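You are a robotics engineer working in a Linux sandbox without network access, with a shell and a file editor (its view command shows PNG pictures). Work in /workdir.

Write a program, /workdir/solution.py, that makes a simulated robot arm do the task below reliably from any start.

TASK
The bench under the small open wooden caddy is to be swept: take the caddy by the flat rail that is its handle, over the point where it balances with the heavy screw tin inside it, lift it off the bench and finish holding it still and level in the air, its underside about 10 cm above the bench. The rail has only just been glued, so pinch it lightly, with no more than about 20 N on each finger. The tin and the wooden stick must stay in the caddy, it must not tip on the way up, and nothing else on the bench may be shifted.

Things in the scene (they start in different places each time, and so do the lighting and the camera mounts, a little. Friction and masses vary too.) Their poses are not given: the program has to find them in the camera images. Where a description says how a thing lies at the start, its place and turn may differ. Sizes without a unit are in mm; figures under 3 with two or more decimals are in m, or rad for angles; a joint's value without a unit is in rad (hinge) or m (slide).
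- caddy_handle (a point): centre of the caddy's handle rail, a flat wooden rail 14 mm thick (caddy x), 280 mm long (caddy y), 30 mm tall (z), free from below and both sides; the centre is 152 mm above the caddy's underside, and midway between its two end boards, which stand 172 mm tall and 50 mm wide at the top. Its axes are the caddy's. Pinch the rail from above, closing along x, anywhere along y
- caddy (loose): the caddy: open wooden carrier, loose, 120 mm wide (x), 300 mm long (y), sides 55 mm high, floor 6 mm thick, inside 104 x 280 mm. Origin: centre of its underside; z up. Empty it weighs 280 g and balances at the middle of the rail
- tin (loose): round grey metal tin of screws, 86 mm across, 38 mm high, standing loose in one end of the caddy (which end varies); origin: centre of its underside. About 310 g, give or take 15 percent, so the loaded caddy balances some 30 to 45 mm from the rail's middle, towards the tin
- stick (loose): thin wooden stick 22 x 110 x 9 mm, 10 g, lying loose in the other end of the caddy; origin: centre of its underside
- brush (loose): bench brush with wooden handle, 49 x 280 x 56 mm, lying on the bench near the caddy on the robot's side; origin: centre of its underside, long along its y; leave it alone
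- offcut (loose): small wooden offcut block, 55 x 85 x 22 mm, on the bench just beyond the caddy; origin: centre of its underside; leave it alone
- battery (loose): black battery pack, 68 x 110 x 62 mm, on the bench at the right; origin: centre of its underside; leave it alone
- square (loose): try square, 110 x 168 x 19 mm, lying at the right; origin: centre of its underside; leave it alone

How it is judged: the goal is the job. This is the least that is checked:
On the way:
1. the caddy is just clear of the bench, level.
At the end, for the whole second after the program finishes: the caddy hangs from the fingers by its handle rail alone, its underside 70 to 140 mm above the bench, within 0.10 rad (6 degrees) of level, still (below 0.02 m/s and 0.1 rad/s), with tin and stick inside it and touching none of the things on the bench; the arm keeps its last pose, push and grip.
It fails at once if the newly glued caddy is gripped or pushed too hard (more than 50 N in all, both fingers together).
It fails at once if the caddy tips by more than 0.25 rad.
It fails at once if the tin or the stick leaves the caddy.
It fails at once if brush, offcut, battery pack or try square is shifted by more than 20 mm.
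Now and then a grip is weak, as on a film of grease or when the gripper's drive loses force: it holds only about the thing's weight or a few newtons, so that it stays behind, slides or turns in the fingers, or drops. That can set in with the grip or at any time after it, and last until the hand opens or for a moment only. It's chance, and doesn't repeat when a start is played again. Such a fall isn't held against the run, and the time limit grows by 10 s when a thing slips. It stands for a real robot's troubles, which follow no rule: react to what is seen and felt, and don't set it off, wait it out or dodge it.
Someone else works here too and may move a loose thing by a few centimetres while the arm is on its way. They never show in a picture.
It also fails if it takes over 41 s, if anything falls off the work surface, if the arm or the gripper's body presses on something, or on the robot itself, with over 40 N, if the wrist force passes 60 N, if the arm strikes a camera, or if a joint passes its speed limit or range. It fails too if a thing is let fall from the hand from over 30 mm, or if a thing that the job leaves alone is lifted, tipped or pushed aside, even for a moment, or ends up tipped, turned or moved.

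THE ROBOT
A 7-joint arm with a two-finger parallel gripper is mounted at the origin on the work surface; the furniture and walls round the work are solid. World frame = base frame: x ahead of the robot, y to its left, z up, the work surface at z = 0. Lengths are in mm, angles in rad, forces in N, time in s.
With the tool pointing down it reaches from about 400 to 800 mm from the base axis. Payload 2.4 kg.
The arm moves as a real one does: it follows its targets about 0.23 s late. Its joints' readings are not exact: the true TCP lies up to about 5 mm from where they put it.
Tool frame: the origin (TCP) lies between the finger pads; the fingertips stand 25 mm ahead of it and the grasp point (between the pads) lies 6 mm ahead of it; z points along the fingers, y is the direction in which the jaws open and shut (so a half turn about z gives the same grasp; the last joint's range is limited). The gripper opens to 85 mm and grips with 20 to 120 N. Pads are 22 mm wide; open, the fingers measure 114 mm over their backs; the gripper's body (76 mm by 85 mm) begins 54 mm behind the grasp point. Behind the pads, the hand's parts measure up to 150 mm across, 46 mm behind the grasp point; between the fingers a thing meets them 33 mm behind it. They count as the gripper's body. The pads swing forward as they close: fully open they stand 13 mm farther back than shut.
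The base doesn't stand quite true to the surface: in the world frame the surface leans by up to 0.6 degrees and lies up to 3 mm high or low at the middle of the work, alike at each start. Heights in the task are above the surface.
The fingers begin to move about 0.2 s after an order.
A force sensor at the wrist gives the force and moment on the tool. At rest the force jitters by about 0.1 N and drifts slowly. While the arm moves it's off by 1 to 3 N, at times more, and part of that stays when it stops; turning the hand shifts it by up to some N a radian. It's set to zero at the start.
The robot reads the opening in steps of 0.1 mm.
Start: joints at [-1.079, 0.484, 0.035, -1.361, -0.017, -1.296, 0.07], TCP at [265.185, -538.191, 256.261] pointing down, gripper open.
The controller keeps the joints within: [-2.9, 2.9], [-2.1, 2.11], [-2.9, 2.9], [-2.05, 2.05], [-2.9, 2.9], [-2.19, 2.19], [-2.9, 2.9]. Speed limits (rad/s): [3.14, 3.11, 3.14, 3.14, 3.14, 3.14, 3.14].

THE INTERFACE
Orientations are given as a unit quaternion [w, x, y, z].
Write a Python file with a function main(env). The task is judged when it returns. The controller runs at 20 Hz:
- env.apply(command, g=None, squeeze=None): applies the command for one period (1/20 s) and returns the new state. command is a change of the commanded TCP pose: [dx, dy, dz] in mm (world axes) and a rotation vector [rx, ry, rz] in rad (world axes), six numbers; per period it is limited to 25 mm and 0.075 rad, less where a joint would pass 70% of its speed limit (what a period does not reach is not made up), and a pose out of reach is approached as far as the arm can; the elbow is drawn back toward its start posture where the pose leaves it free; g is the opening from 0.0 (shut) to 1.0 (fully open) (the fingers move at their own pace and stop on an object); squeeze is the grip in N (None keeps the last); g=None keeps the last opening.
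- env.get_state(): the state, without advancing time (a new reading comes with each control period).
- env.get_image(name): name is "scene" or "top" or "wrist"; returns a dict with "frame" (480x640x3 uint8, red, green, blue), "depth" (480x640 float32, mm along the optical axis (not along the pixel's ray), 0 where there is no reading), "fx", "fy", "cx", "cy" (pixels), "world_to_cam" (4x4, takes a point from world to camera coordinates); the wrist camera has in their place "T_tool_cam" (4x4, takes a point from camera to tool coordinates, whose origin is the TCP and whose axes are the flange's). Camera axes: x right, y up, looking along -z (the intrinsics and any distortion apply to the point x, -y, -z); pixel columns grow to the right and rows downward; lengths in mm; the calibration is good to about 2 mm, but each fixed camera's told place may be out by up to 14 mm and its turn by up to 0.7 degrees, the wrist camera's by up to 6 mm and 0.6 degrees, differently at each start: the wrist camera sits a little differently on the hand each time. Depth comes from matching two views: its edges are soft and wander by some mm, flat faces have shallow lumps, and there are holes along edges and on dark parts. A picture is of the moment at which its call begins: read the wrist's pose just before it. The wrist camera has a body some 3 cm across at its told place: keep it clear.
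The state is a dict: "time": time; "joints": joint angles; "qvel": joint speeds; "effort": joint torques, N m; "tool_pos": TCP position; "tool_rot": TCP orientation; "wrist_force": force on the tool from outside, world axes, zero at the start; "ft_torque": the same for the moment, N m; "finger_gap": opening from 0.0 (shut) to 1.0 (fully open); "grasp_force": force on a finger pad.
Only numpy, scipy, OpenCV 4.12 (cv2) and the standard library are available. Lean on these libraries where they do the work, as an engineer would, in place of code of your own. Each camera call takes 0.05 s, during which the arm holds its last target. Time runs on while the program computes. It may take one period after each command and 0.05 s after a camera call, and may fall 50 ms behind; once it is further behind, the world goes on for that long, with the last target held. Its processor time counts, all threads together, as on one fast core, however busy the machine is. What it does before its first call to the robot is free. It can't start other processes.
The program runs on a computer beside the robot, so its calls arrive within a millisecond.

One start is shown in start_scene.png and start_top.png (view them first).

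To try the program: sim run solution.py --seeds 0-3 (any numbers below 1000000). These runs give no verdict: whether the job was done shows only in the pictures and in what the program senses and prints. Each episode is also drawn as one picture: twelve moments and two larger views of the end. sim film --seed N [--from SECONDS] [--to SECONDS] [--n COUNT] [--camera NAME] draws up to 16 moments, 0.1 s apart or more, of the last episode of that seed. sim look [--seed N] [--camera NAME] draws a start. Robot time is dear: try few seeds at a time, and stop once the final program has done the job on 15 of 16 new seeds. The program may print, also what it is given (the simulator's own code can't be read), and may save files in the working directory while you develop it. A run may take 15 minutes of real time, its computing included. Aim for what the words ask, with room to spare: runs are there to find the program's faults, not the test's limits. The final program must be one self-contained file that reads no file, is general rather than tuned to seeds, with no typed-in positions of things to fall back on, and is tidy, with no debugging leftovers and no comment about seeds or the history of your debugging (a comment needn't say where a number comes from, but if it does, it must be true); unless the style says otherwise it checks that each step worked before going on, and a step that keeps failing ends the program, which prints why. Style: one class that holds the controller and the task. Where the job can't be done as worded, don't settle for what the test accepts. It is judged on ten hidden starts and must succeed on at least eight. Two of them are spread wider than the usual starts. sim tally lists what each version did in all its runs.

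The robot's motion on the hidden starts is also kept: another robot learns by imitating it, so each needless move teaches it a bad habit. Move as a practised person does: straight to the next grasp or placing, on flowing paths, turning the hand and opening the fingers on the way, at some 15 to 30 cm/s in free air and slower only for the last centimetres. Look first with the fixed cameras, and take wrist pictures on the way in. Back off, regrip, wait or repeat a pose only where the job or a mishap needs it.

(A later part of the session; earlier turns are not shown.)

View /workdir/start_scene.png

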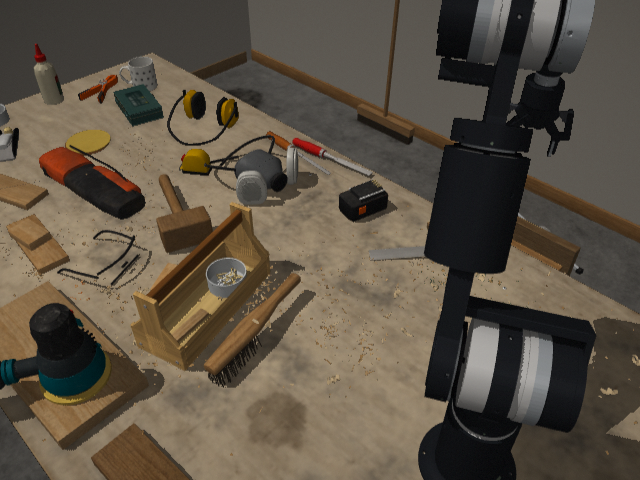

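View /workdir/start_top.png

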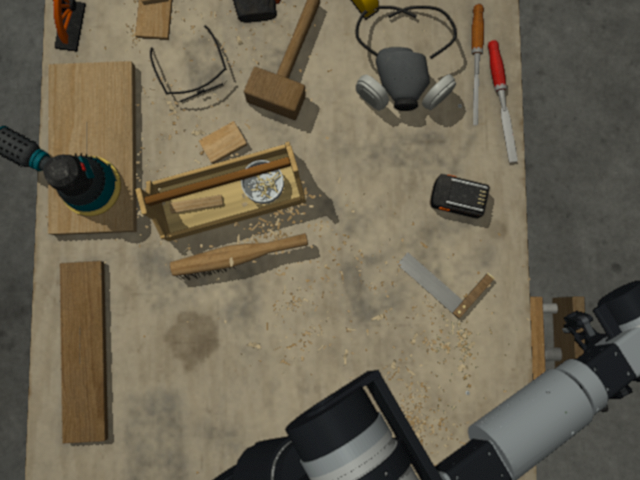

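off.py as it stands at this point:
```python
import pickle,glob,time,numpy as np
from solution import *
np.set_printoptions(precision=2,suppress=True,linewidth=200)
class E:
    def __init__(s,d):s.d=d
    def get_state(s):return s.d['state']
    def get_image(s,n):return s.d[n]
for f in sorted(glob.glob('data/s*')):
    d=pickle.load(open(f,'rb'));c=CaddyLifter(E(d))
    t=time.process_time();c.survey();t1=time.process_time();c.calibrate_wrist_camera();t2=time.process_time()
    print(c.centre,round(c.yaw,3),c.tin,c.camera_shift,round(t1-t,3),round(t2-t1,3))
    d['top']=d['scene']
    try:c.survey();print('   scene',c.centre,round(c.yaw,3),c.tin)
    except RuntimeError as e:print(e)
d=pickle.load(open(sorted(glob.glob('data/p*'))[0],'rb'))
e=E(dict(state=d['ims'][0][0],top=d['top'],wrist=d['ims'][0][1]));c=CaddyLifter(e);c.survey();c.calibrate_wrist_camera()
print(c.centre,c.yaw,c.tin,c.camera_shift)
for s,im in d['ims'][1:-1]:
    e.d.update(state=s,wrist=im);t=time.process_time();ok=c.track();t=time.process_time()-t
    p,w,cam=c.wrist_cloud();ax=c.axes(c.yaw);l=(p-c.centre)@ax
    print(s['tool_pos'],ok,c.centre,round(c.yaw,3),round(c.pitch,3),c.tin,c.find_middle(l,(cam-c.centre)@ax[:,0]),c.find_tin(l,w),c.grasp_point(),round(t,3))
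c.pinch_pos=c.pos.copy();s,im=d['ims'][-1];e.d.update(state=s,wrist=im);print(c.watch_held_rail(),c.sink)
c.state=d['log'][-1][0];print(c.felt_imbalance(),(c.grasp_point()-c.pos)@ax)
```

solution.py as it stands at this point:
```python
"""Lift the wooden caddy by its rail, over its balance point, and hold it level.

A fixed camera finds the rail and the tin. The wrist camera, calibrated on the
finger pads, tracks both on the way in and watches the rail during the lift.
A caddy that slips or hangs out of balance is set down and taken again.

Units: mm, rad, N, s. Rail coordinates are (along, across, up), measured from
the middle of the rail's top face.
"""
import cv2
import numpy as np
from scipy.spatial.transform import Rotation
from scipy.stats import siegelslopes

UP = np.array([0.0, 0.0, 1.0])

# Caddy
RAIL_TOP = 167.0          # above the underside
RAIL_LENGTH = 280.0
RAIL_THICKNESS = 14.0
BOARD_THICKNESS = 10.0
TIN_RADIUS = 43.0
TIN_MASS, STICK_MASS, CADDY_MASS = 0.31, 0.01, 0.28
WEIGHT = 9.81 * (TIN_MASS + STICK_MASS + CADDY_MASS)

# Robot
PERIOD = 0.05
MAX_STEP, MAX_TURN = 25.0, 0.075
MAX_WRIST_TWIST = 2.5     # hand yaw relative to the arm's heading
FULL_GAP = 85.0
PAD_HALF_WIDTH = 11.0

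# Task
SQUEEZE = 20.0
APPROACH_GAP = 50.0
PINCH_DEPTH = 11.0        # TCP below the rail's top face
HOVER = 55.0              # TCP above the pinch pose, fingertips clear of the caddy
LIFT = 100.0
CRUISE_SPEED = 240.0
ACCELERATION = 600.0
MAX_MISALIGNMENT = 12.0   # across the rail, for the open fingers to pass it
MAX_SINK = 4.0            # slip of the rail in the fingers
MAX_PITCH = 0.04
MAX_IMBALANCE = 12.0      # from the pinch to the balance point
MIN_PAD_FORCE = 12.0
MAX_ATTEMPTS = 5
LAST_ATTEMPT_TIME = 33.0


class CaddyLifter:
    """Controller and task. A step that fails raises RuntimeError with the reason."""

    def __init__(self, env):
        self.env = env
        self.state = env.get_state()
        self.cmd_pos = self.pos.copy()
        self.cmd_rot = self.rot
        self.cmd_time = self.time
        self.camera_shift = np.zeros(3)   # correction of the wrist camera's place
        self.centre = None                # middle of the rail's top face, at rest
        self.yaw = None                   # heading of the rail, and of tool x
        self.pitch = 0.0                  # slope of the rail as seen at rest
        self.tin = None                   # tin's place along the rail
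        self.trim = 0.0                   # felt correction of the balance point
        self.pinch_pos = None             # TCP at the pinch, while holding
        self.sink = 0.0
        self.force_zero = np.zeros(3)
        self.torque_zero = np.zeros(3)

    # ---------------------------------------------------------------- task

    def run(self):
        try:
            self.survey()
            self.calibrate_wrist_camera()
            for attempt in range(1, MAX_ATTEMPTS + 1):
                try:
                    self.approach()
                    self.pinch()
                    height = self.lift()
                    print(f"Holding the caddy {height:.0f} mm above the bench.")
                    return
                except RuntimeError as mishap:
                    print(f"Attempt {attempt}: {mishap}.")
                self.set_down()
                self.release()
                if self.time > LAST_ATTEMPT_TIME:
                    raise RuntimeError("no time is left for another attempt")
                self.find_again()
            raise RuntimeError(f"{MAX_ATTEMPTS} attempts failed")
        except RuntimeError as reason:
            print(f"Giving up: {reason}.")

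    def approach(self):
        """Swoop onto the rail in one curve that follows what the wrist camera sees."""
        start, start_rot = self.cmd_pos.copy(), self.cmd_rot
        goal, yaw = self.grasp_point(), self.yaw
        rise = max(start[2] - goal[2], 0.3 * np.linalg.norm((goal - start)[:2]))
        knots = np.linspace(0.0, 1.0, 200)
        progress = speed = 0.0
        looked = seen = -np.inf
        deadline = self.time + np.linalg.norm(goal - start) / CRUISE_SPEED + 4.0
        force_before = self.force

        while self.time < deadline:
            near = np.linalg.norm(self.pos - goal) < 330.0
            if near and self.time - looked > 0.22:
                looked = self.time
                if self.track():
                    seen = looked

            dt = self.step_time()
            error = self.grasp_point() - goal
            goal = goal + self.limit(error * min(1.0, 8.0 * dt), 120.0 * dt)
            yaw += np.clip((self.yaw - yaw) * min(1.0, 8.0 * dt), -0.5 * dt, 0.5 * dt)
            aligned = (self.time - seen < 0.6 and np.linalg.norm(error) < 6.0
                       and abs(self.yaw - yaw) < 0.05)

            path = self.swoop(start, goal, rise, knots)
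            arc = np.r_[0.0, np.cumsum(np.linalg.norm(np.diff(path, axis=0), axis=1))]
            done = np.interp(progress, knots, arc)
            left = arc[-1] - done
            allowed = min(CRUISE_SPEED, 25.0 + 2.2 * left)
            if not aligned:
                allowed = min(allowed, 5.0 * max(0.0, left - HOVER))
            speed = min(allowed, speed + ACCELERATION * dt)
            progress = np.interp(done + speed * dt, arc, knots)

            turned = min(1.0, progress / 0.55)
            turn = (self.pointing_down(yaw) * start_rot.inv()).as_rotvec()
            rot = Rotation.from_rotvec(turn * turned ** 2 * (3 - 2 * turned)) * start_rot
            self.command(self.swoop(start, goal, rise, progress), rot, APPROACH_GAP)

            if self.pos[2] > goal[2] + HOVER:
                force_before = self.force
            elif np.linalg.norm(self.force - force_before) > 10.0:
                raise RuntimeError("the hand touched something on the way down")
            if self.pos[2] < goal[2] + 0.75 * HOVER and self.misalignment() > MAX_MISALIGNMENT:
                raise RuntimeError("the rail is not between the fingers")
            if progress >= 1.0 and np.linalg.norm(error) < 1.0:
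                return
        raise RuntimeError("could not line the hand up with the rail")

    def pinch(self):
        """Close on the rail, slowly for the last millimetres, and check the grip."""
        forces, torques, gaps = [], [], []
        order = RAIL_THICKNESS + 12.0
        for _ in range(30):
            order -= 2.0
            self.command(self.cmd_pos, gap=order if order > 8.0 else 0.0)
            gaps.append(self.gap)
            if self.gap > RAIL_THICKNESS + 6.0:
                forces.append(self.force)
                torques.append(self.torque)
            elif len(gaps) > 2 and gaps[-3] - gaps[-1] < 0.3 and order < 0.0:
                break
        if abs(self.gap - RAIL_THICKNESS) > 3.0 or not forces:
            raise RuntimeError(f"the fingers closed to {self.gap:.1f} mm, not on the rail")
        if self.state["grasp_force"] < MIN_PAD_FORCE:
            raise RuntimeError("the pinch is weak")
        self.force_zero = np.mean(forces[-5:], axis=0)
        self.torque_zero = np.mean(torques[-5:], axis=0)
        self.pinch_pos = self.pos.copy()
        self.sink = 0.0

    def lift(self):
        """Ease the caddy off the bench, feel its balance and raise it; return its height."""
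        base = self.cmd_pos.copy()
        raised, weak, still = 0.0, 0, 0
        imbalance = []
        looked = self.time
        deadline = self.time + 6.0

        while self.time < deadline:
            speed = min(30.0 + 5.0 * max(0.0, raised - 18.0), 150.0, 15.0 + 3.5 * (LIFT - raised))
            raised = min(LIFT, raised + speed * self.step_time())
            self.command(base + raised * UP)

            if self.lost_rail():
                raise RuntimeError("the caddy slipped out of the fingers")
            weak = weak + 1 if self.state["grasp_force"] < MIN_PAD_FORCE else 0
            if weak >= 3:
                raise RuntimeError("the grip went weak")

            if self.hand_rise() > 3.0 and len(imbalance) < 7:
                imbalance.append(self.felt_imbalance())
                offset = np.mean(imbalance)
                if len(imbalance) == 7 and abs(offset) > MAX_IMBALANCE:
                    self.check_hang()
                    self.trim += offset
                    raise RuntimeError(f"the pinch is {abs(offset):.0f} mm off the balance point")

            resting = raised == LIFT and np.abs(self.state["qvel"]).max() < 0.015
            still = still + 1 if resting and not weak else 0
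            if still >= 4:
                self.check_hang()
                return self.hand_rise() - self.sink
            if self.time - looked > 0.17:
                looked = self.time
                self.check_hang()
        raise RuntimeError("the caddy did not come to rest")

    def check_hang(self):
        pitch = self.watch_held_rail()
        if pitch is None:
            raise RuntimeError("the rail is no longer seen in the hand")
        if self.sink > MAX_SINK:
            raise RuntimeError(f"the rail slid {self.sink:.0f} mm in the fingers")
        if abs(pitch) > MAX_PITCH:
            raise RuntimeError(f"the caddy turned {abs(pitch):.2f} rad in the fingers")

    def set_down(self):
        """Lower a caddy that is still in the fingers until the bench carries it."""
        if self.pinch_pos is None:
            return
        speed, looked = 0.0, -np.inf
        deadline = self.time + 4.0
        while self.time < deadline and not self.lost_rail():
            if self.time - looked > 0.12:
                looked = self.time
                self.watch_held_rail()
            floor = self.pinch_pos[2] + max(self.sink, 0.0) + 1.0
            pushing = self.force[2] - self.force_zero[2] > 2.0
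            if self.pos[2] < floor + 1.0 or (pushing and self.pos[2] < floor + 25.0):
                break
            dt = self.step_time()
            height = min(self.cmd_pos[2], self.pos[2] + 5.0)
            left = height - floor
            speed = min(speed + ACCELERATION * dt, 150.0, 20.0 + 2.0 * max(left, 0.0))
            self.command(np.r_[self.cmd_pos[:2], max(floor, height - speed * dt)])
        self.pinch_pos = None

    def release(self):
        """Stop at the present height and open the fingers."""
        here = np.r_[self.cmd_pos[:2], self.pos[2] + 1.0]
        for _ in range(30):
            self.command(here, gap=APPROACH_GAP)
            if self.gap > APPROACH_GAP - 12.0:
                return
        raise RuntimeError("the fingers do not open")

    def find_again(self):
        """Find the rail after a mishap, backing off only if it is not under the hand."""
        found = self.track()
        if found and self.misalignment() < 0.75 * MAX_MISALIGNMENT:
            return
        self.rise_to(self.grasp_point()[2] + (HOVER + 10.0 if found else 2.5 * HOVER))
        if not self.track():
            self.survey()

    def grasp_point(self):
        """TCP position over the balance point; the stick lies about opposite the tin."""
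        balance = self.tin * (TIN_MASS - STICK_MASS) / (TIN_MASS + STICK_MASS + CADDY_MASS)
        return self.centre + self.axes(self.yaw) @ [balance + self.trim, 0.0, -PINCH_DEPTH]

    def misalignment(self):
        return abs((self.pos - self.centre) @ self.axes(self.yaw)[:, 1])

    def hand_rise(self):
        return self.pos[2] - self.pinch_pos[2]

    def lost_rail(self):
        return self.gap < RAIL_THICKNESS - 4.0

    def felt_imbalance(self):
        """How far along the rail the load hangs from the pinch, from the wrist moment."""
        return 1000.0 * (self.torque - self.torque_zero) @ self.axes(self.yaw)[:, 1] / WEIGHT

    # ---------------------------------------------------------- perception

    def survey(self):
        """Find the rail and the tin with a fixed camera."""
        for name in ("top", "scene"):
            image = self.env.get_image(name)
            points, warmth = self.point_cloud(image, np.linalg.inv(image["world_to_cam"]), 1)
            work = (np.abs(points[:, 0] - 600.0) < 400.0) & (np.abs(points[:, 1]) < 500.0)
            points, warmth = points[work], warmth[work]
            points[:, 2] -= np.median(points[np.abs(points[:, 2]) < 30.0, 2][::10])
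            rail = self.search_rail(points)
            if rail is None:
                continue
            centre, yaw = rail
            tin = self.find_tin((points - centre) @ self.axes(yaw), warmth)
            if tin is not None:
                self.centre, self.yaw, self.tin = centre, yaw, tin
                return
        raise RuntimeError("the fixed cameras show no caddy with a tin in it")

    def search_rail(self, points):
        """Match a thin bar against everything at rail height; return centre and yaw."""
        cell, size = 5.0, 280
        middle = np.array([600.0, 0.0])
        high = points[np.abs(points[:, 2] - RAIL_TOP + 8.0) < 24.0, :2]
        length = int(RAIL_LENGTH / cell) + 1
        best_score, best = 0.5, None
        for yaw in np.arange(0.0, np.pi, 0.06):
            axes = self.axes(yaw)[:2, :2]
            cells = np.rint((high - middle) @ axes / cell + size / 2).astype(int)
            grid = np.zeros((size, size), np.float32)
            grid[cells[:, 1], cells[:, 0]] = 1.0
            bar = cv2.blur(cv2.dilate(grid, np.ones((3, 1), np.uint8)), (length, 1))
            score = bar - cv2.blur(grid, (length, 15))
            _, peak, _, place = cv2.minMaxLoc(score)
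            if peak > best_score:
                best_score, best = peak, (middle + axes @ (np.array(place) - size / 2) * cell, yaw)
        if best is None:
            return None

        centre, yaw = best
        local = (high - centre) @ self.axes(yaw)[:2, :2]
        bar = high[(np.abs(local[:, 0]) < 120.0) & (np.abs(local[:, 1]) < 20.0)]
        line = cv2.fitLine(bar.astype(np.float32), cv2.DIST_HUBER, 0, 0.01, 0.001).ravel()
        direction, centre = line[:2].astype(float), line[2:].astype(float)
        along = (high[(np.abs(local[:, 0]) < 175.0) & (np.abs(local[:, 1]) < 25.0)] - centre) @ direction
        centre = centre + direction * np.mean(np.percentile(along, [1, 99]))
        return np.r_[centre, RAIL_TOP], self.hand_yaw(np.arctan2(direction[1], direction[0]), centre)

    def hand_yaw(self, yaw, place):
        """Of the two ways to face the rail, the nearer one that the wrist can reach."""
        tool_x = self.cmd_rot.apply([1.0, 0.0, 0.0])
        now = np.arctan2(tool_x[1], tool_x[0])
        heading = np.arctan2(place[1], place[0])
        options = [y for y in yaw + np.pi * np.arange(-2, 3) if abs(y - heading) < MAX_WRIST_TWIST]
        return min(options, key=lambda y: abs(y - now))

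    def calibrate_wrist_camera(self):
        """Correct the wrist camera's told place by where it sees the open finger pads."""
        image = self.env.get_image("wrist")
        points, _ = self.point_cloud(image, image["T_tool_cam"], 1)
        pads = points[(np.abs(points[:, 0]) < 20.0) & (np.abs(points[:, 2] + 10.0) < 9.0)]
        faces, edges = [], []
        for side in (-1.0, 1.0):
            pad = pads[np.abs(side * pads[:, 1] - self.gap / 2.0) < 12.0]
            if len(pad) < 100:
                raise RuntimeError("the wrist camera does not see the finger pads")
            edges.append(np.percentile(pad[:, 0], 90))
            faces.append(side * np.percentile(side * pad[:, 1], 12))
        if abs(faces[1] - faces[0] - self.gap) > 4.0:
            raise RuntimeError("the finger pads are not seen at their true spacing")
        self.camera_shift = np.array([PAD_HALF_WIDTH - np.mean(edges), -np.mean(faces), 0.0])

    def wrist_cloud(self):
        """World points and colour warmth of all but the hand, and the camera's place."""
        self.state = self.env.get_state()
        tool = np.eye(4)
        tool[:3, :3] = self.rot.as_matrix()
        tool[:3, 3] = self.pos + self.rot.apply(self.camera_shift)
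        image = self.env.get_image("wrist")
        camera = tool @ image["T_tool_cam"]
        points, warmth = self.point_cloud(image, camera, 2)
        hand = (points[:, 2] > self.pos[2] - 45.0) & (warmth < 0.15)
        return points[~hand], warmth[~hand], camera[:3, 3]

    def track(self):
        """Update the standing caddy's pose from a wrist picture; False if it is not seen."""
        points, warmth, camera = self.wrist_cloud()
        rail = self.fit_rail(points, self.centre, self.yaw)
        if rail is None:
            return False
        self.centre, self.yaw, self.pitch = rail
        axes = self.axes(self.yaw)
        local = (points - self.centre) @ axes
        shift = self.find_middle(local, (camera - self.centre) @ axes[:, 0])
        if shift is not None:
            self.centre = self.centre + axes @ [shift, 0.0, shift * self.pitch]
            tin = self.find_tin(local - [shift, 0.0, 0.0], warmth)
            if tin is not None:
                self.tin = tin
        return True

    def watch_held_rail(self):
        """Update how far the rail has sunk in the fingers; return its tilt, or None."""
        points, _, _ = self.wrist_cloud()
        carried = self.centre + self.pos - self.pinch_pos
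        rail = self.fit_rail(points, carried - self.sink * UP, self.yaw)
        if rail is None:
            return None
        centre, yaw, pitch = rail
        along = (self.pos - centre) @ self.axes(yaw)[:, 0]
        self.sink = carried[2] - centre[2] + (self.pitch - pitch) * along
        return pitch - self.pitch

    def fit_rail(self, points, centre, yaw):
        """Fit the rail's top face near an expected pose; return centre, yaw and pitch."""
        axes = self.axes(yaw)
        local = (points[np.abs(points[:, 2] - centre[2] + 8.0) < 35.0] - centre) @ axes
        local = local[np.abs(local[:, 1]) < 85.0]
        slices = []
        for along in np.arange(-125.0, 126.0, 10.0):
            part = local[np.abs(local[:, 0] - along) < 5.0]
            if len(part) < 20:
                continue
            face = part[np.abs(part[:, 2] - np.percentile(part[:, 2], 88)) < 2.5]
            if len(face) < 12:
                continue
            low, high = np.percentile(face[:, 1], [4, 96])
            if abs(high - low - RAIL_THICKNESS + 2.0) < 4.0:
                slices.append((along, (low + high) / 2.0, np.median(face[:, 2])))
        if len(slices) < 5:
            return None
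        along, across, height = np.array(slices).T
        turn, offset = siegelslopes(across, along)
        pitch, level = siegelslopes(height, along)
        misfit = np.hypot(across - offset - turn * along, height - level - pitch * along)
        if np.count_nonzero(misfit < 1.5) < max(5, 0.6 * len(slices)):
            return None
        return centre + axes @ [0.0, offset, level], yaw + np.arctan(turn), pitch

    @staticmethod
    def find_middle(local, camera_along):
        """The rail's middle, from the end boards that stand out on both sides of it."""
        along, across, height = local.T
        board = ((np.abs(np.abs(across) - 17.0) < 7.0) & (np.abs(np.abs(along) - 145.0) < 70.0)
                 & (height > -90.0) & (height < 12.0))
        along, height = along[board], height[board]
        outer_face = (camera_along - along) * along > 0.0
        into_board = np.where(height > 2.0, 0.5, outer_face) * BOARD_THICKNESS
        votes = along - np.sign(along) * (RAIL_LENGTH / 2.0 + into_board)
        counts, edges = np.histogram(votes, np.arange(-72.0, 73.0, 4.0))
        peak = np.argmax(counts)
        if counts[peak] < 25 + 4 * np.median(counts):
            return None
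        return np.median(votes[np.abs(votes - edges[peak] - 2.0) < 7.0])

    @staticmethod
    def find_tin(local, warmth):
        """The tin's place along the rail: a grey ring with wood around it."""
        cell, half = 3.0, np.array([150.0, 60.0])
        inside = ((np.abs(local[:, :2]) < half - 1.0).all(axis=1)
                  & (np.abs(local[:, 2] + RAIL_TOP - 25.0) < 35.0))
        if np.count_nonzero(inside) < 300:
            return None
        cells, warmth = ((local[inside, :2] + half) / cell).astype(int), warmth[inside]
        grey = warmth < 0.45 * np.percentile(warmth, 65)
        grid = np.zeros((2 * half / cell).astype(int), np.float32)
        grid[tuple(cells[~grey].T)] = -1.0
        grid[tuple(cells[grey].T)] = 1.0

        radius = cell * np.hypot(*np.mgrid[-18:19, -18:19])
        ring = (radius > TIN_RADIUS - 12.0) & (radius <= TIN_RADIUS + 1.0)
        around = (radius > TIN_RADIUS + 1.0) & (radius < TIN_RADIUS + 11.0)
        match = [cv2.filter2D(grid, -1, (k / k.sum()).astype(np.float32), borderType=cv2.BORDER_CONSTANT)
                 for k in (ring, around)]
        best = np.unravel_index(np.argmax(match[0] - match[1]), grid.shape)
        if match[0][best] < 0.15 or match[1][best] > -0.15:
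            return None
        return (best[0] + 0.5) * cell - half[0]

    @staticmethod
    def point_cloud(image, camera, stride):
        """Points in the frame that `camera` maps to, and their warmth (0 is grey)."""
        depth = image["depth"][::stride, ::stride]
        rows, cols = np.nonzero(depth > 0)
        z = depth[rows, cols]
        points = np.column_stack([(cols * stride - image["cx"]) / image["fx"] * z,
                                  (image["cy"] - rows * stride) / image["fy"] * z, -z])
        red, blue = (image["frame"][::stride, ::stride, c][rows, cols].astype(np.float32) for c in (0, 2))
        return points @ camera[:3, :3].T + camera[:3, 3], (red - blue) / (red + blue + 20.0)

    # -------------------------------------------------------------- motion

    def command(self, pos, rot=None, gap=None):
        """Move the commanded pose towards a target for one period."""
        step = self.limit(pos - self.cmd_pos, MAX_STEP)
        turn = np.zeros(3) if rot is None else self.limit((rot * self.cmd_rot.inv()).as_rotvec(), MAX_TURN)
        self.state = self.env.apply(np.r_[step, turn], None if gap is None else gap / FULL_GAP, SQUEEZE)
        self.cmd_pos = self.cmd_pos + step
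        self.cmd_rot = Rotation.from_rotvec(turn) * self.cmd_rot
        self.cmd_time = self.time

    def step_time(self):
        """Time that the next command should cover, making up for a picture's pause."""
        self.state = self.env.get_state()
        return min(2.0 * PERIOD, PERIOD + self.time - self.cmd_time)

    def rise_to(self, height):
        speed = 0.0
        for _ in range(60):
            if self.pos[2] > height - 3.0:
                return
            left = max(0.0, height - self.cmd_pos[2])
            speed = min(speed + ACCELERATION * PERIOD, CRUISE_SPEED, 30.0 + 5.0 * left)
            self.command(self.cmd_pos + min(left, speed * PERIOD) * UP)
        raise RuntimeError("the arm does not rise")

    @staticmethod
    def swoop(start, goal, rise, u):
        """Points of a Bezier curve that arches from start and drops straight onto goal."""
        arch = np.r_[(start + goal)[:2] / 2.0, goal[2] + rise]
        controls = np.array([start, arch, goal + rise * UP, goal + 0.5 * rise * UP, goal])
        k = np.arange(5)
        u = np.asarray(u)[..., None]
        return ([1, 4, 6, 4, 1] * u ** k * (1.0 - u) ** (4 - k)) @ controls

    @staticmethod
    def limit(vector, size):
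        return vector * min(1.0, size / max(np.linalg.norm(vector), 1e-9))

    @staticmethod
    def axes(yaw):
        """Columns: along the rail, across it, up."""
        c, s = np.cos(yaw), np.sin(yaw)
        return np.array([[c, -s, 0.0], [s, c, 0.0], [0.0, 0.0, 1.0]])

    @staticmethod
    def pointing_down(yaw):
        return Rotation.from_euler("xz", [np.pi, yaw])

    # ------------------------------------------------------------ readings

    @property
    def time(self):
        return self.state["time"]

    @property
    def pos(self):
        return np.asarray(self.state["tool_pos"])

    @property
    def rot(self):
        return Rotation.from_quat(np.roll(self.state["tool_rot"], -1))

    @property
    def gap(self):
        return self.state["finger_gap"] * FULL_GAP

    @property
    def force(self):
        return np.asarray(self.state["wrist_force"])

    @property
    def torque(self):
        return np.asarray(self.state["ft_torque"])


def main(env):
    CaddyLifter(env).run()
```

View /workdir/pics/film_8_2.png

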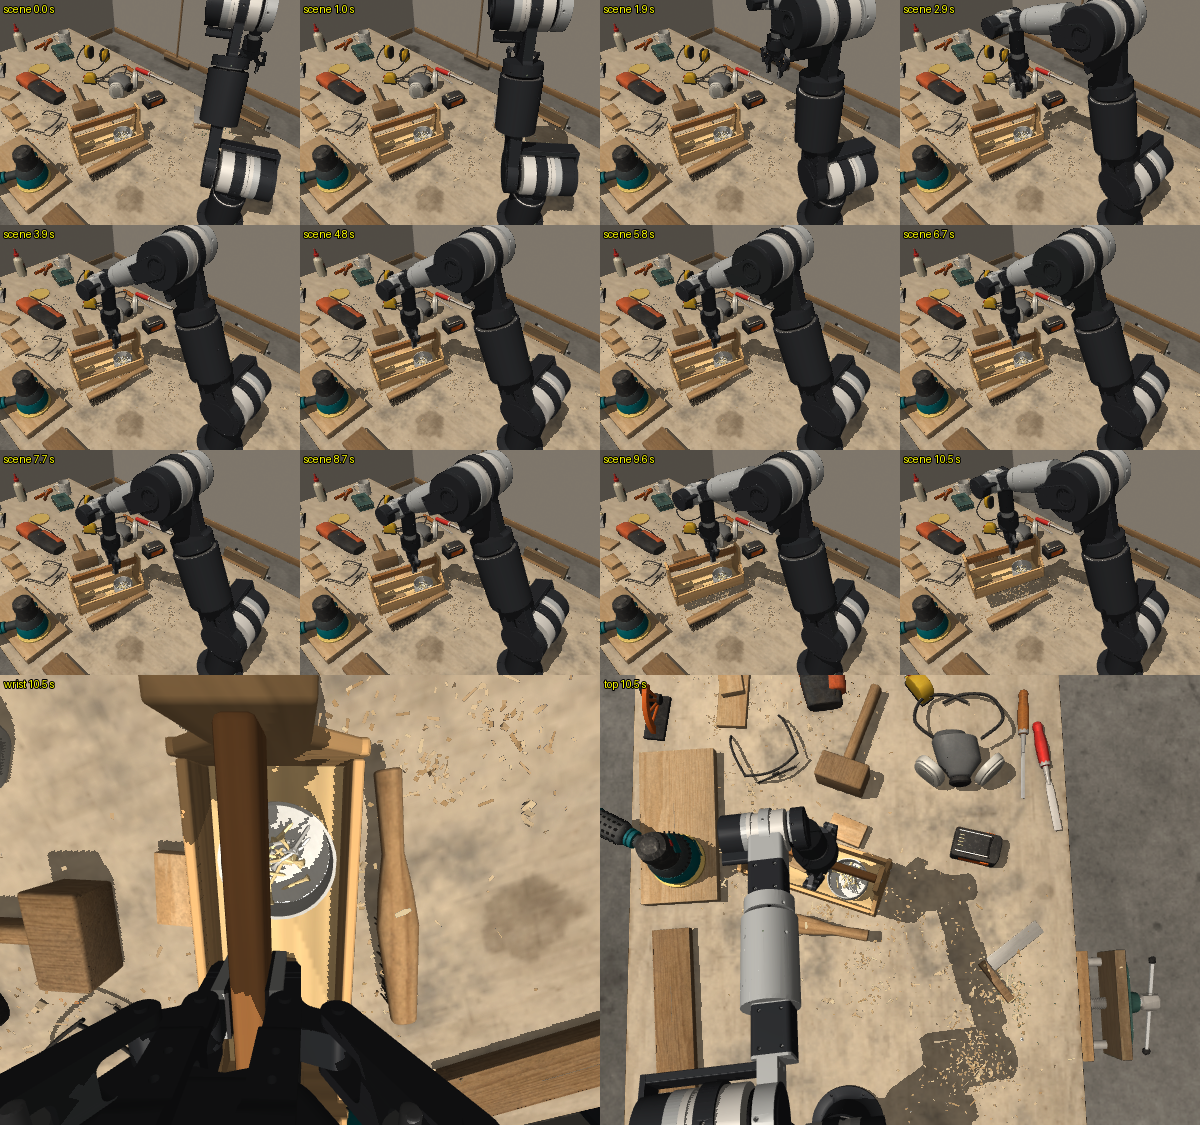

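```bash
cd /workdir; python3 - <<'E'
s=open('solution.py').read()
def r(a,b):
    global s
    assert s.count(a)==1,a
    s=s.replace(a,b)
r('''            elif len(gaps) > 2 and gaps[-3] - gaps[-1] < 0.3 and order < 0.0:
                break
''','''            stalled = len(gaps) > 3 and gaps[-4] - gaps[-1] < 0.3
            if order <= 8.0 and (stalled or self.state["grasp_force"] > 0.9 * SQUEEZE):
                break
''')
r('''            self.command(base + raised * UP)
''','''            before = self.pos
            self.command(base + raised * UP)
''')
r('''raised == LIFT and np.abs(self.state["qvel"]).max() < 0.015''','''raised == LIFT and np.linalg.norm(self.pos - before) < 6.0 * PERIOD''')
r("if still >= 4:","if still >= 3:")
r('''            if self.time - looked > 0.12:
                looked = self.time
                self.watch_held_rail()
            floor = self.pinch_pos[2] + max(self.sink, 0.0) + 1.0
            pushing = self.force[2] - self.force_zero[2] > 2.0
            if self.pos[2] < floor + 1.0 or (pushing and self.pos[2] < floor + 25.0):
                break
''','''            push = self.force[2] - self.force_zero[2]
            if self.time - looked > 0.12:
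                looked = self.time
                if self.watch_held_rail() is None and push > -0.3 * WEIGHT:
                    break
            floor = self.pinch_pos[2] + max(self.sink, 0.0) + 1.0
            above = self.pos[2] - floor
            if above < 1.0 or push > (2.0 if above < 25.0 else 8.0):
                break
''')
r('for name in ("top", "scene"):','for name in ("top", "scene", "top"):')
r('''                raise RuntimeError("the wrist camera does not see the finger pads")
''','''                break
''')
r('''        if abs(faces[1] - faces[0] - self.gap) > 4.0:
            raise RuntimeError("the finger pads are not seen at their true spacing")
''','''        if len(faces) < 2 or abs(faces[1] - faces[0] - self.gap) > 4.0:
            print("The finger pads are not seen clearly; using the wrist camera's told place.")
            return
''')
r('''        best = np.unravel_index(np.argmax(match[0] - match[1]), grid.shape)
        if match[0][best] < 0.15 or match[1][best] > -0.15:
            return None
        return (best[0] + 0.5) * cell - half[0]
''','''        score = match[0] - match[1]
        best = np.unravel_index(np.argmax(score), grid.shape)
        if match[0][best] < 0.15 or score[best] < 0.35:
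            return None
        weight = np.maximum(score - 0.85 * score[best], 0.0).sum(axis=1)
        return (np.average(np.arange(len(weight)), weights=weight) + 0.5) * cell - half[0]
''')
open('solution.py','w').write(s)
w=open('wrap.txt').read()
w=w.replace("ims=L.ims,","ims=L.ims[:16],").replace("[float(x[5]) for x in e('track')]","np.array([x[5] for x in e('track')]),'moved',round(max(np.linalg.norm((a[3]-b[3])[:2]) for a,b in zip(e('survey')[:1]+e('track'),e('track'))),1)")
w=w.replace("'sink',np.array([x[6] for x in e('watch_held_rail')]),'pitch mrad',np.array([np.nan if x[2] is None else x[2]*1e3 for x in e('watch_held_rail')]))","'sink max/end',np.array([max(x[6] for x in e('watch_held_rail')),c.sink]),'pitch mrad max',np.array([np.max([np.nan if x[2] is None else abs(x[2])*1e3 for x in e('watch_held_rail')])]))")
open('wrap.txt','w').write(w)
E
OMP_NUM_THREADS=1 python3 off.py | cut -c1-150; rm data/r*
for i in $(seq 4 19); do sim look --seed $i --camera top | tail -1; done
```

```text
[521.53  40.56 167.  ] -1.493 84.08869867831487 [-0.7 -1.2  0. ] 0.114 0.037
   scene [516.42  51.13 167.  ] -1.439 80.11252768819017
[520.76   8.63 167.  ] -0.986 76.526314857594 [1.85 3.16 0.  ] 0.095 0.044
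   scene [536.72  -9.44 167.  ] -1.0 73.25438497589556
[564.71  51.91 167.  ] -1.912 70.42309354024667 [ 4.26 -1.39  0.  ] 0.083 0.026
   scene [546.68  58.1  167.  ] -1.917 71.00218812908844
[578.53  61.54 167.  ] -1.78 70.39182684646318 [ 3.22 -2.87  0.  ] 0.092 0.027
   scene [552.53  57.11 167.  ] -1.791 69.43499998812672
[520.76   8.63 167.  ] -0.986409981425526 76.526314857594 [1.88 3.11 0.  ]
[ 415.31 -261.56  314.07] True [523.14  -5.68 167.61] -0.978 -0.009 80.0063829213907 0.03670601436331822 80.0063829213907 [545.5  -38.85 156.61] 0.016
[ 451.2  -192.72  315.49] True [523.1   -5.77 167.08] -0.988 -0.012 78.70879150988796 -2.842170943040401e-14 78.70879150988796 [544.76 -38.62 156.08] 
[ 480.88 -134.27  305.98] True [523.16  -6.26 166.44] -0.986 -0.008 78.45515205515969 0.09072102272182292 78.45515205515969 [544.8  -38.97 155.44] 0.0
[506.41 -88.81 287.05] True [524.43  -7.07 166.64] -0.991 -0.013 76.39553897705304 -0.36908054882025 76.39553897705304 [545.36 -39.02 155.64] 0.022
[525.21 -56.12 260.06] True [523.83  -6.22 166.41] -0.99 -0.011 77.91549290592911 -0.009470500407516624 77.91549290592911 [545.2  -38.79 155.41] 0.019
[534.99 -37.45 229.23] True [524.19  -5.95 166.36] -0.991 -0.012 78.50071003322483 0.026130226149462032 78.50071003322483 [545.7  -38.77 155.36] 0.024
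[539.88 -28.18 200.41] True [524.63  -6.25 166.28] -0.991 -0.012 78.11140211837676 0.0022936218745428505 78.11140211837676 [546.03 -38.92 155.28] 0.02
[541.74 -24.9  177.92] True [524.89  -6.28 166.25] -0.992 -0.012 77.83208870089021 0.004608147757735992 77.83208870089021 [546.18 -38.86 155.25] 0.026
[542.14 -23.83 164.11] True [524.97  -6.34 166.16] -0.992 -0.012 78.0637586135835 0.0004436729676626783 78.0637586135835 [546.3  -39.03 155.16] 0.02
[542.11 -23.57 158.45] True [525.02  -6.23 166.11] -0.993 -0.012 78.24475514596793 0.008000521997900023 78.24475514596793 [546.38 -39.01 155.11] 0.022
[541.69 -23.55 157.13] True [524.85  -6.27 166.15] -0.992 -0.012 78.38774050490832 0.0020571977017596055 78.38774050490832 [546.31 -39.07 155.15] 0.02
[542.11 -23.87 157.45] True [528.71  -4.13 165.97] -0.991 -0.01 78.02912633670061 2.842170943040401e-14 78.02912633670061 [550.08 -36.77 154.97] 0.022
-0.0018679369763990126 0.01955130607889568
23.909248754163357 [  15.43   -0.61 -103.05]
picture: /workdir/pics/look_1.png
picture: /workdir/pics/look_2.png
picture: /workdir/pics/look_3.png
picture: /workdir/pics/look_4.png
picture: /workdir/pics/look_5.png
picture: /workdir/pics/look_6.png
picture: /workdir/pics/look_7.png
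picture: /workdir/pics/look_8.png
picture: /workdir/pics/look_9.png
picture: /workdir/pics/look_10.png
picture: /workdir/pics/look_11.png
picture: /workdir/pics/look_12.png
picture: /workdir/pics/look_13.png
picture: /workdir/pics/look_14.png
picture: /workdir/pics/look_15.png
picture: /workdir/pics/look_16.png
```

```bash
cd /workdir; python3 -c "
import cv2,numpy as np
o=[]
for i in range(16):
    a=cv2.imread(f'pics/look_{i+1}.png');a=cv2.resize(a,(640,480))[60:360,40:480].copy();cv2.putText(a,str(i+4),(5,25),0,1,(0,255,0),2);o.append(a)
cv2.imwrite('v.png',np.vstack([np.hstack(o[i:i+4]) for i in range(0,16,4)]))"
```

View /workdir/v.png

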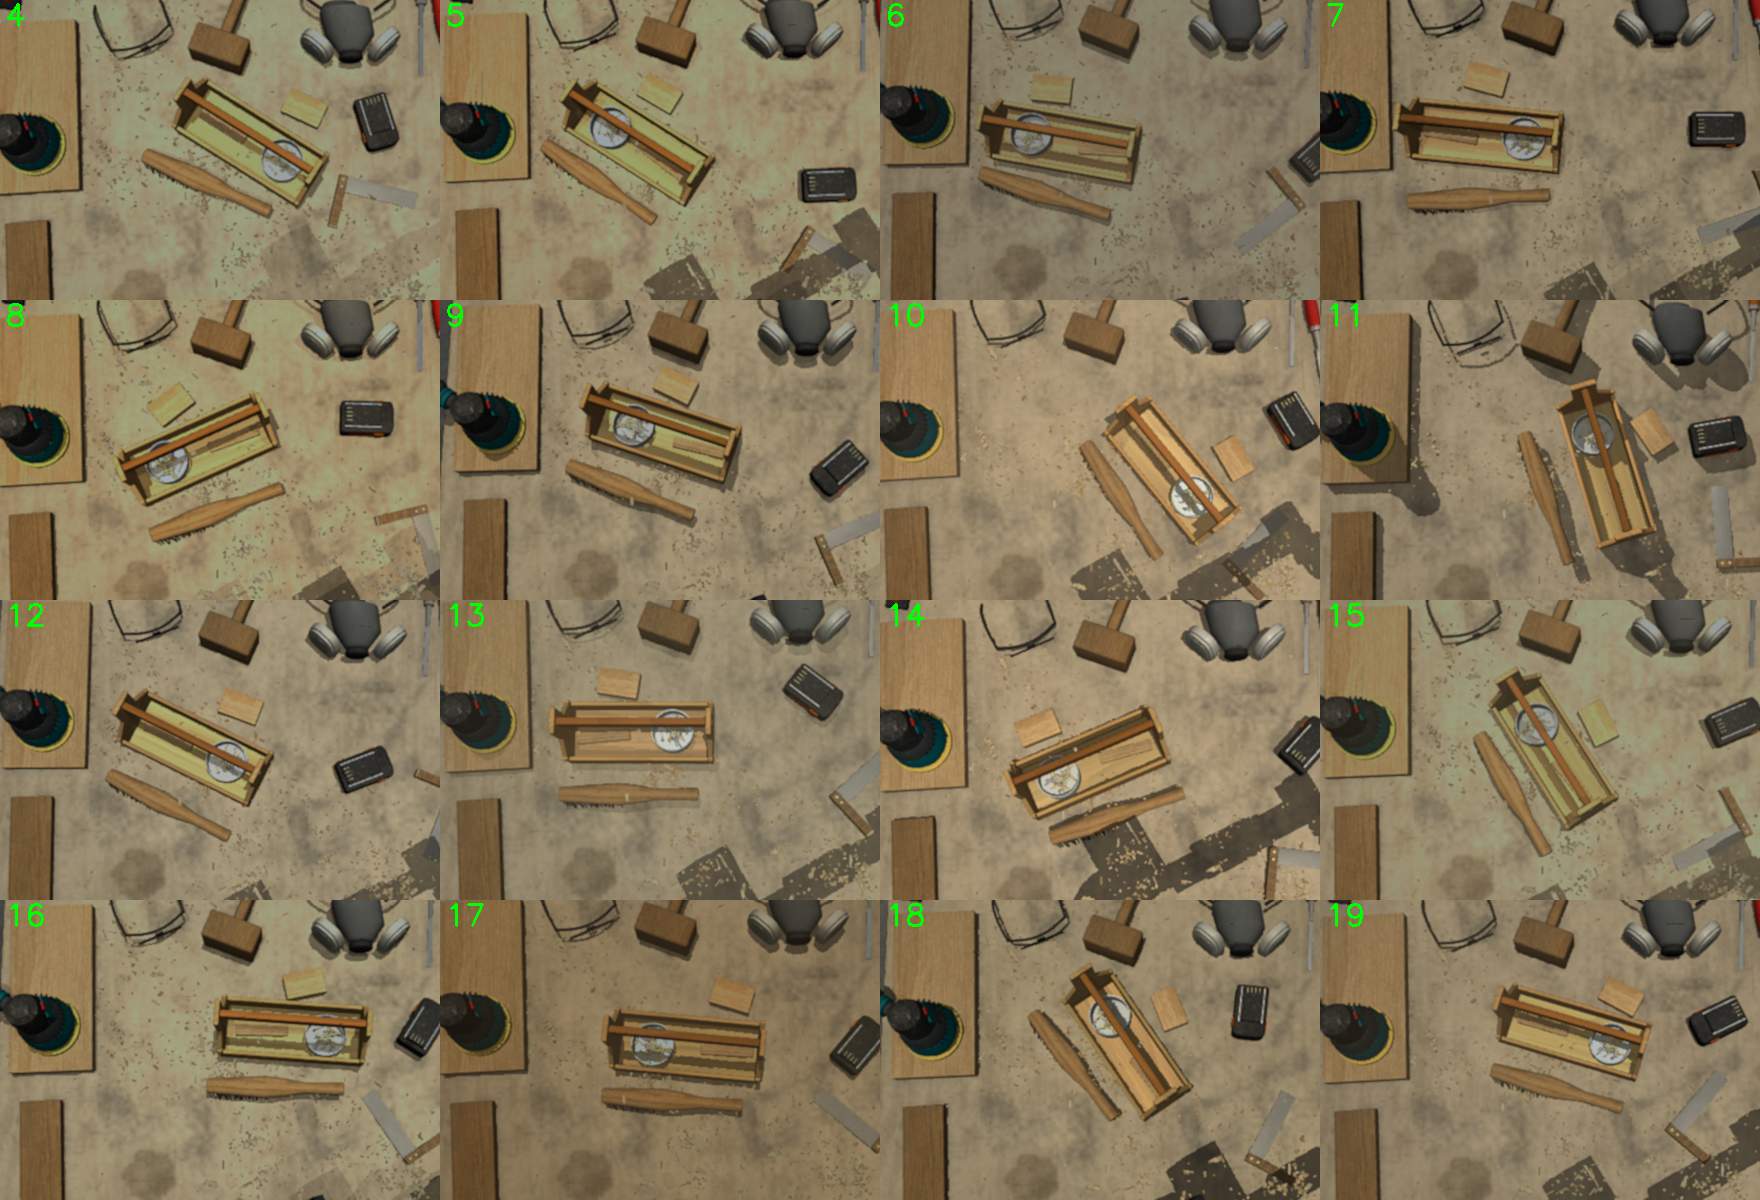

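```bash
cd /workdir; cat solution.py wrap.txt > dev.py; sim run dev.py --seeds 6,10,11,18
```

```text
seed 6: ran (8.35 s)
  peaks (forces smoothed over 0.04 s; joint_speed as a share of its limit): {'wrist_N': 6.59, 'joint_speed': 0.27}
  printed:
    Holding the caddy 100 mm above the bench.
    survey [550.5  79.8 167. ] -1.72 -70.51801738414433 | final [545.6  77.1 168.6] -1.74 -75.36431000620966 shift [-0.  -2.6  0. ]
    track -+++++++ [-70.5 -74.6 -72.9 -74.3 -75.5 -76.  -76.1 -75.4] moved 4.7
    times [('approach', 4.25), ('pinch', 4.8), ('lift', 7.0)]
    imb [ 2.1  0.3  3.2  1.5 -0.8  0.4  2.5] sink max/end [-0.1 -0.1] pitch mrad max [1.7]
    max pad 20.7 end pad 19.6 max up 1.3 end F [-0.1  0.1 -5.8] end imb 2.4 q7 2.03
seed 10: ran (7.2 s)
  peaks (forces smoothed over 0.04 s; joint_speed as a share of its limit): {'wrist_N': 6.83, 'joint_speed': 0.54}
  printed:
    Holding the caddy 99 mm above the bench.
    survey [ 503.  -155.9  167. ] -2.49 69.01985009498435 | final [ 496.2 -159.7  161.6] -2.49 66.57692290556719 shift [3.3 2.8 0. ]
    track -----++++ [69.  69.  69.  69.  69.  66.2 65.6 66.6 66.6] moved 7.6
    times [('approach', 3.1), ('pinch', 3.65), ('lift', 5.85)]
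    imb [-2.8 -5.1 -1.1 -1.9 -5.6 -3.6 -8.2] sink max/end [0.1 0.1] pitch mrad max [4.1]
    max pad 19.9 end pad 19.7 max up 4.0 end F [-0.2 -0.1 -6.1] end imb -4.3 q7 2.15
seed 11: ran (9.2 s)
  peaks (forces smoothed over 0.04 s; joint_speed as a share of its limit): {'wrist_N': 6.31, 'joint_speed': 0.2}
  printed:
    Attempt 1: the rail slid 4 mm in the fingers.
    Holding the caddy 100 mm above the bench.
    survey [ 518.3 -119.5  167. ] 0.29 74.63969860327649 | final [ 527.3 -120.4  162.4] 0.29 76.66911756146737 shift [ 4.6 -2.4  0. ]
    track +++++++++++ [72.2 76.3 78.  77.9 79.9 78.6 76.5 76.9 77.2 76.6 76.7] moved 12.5
    times [('approach', 3.3), ('pinch', 3.85), ('set_down', 4.3), ('release', 4.75), ('approach', 5.1), ('pinch', 5.65), ('lift', 7.85)]
    imb [-0.   6.4  4.5 -2.1  2.5  4.1 -0.8  2.6] sink max/end [ 5.9 -0.1] pitch mrad max [2.9]
    max pad 20.4 end pad 19.5 max up 1.8 end F [ 0.  -0.  -5.8] end imb 3.1 q7 -0.4
seed 18: ran (7.9 s)
  peaks (forces smoothed over 0.04 s; joint_speed as a share of its limit): {'wrist_N': 6.71, 'joint_speed': 0.23}
  printed:
    Holding the caddy 101 mm above the bench.
    survey [567.1 -23.9 167. ] 0.57 74.69671302495539 | final [556.8 -34.2 168.2] 0.57 72.0808264307106 shift [ 3.2 -1.6  0. ]
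    track ++++++++ [71.3 73.3 73.2 74.6 75.4 72.6 72.7 72.1] moved 11.7
    times [('approach', 3.8), ('pinch', 4.35), ('lift', 6.55)]
    imb [ 2.5  5.2 -3.7  5.4  5.8  0.1  2.3] sink max/end [-0.1 -0.2] pitch mrad max [1.9]
    max pad 20.4 end pad 19.6 max up 1.5 end F [-0.1 -0.1 -5.7] end imb 3.6 q7 -0.49
seed 6 drawn, picture: /workdir/pics/film_12_6.png
seed 10 drawn, picture: /workdir/pics/film_12_10.png
seed 11 drawn, picture: /workdir/pics/film_12_11.png
seed 18 drawn, picture: /workdir/pics/film_12_18.png
4 run
```

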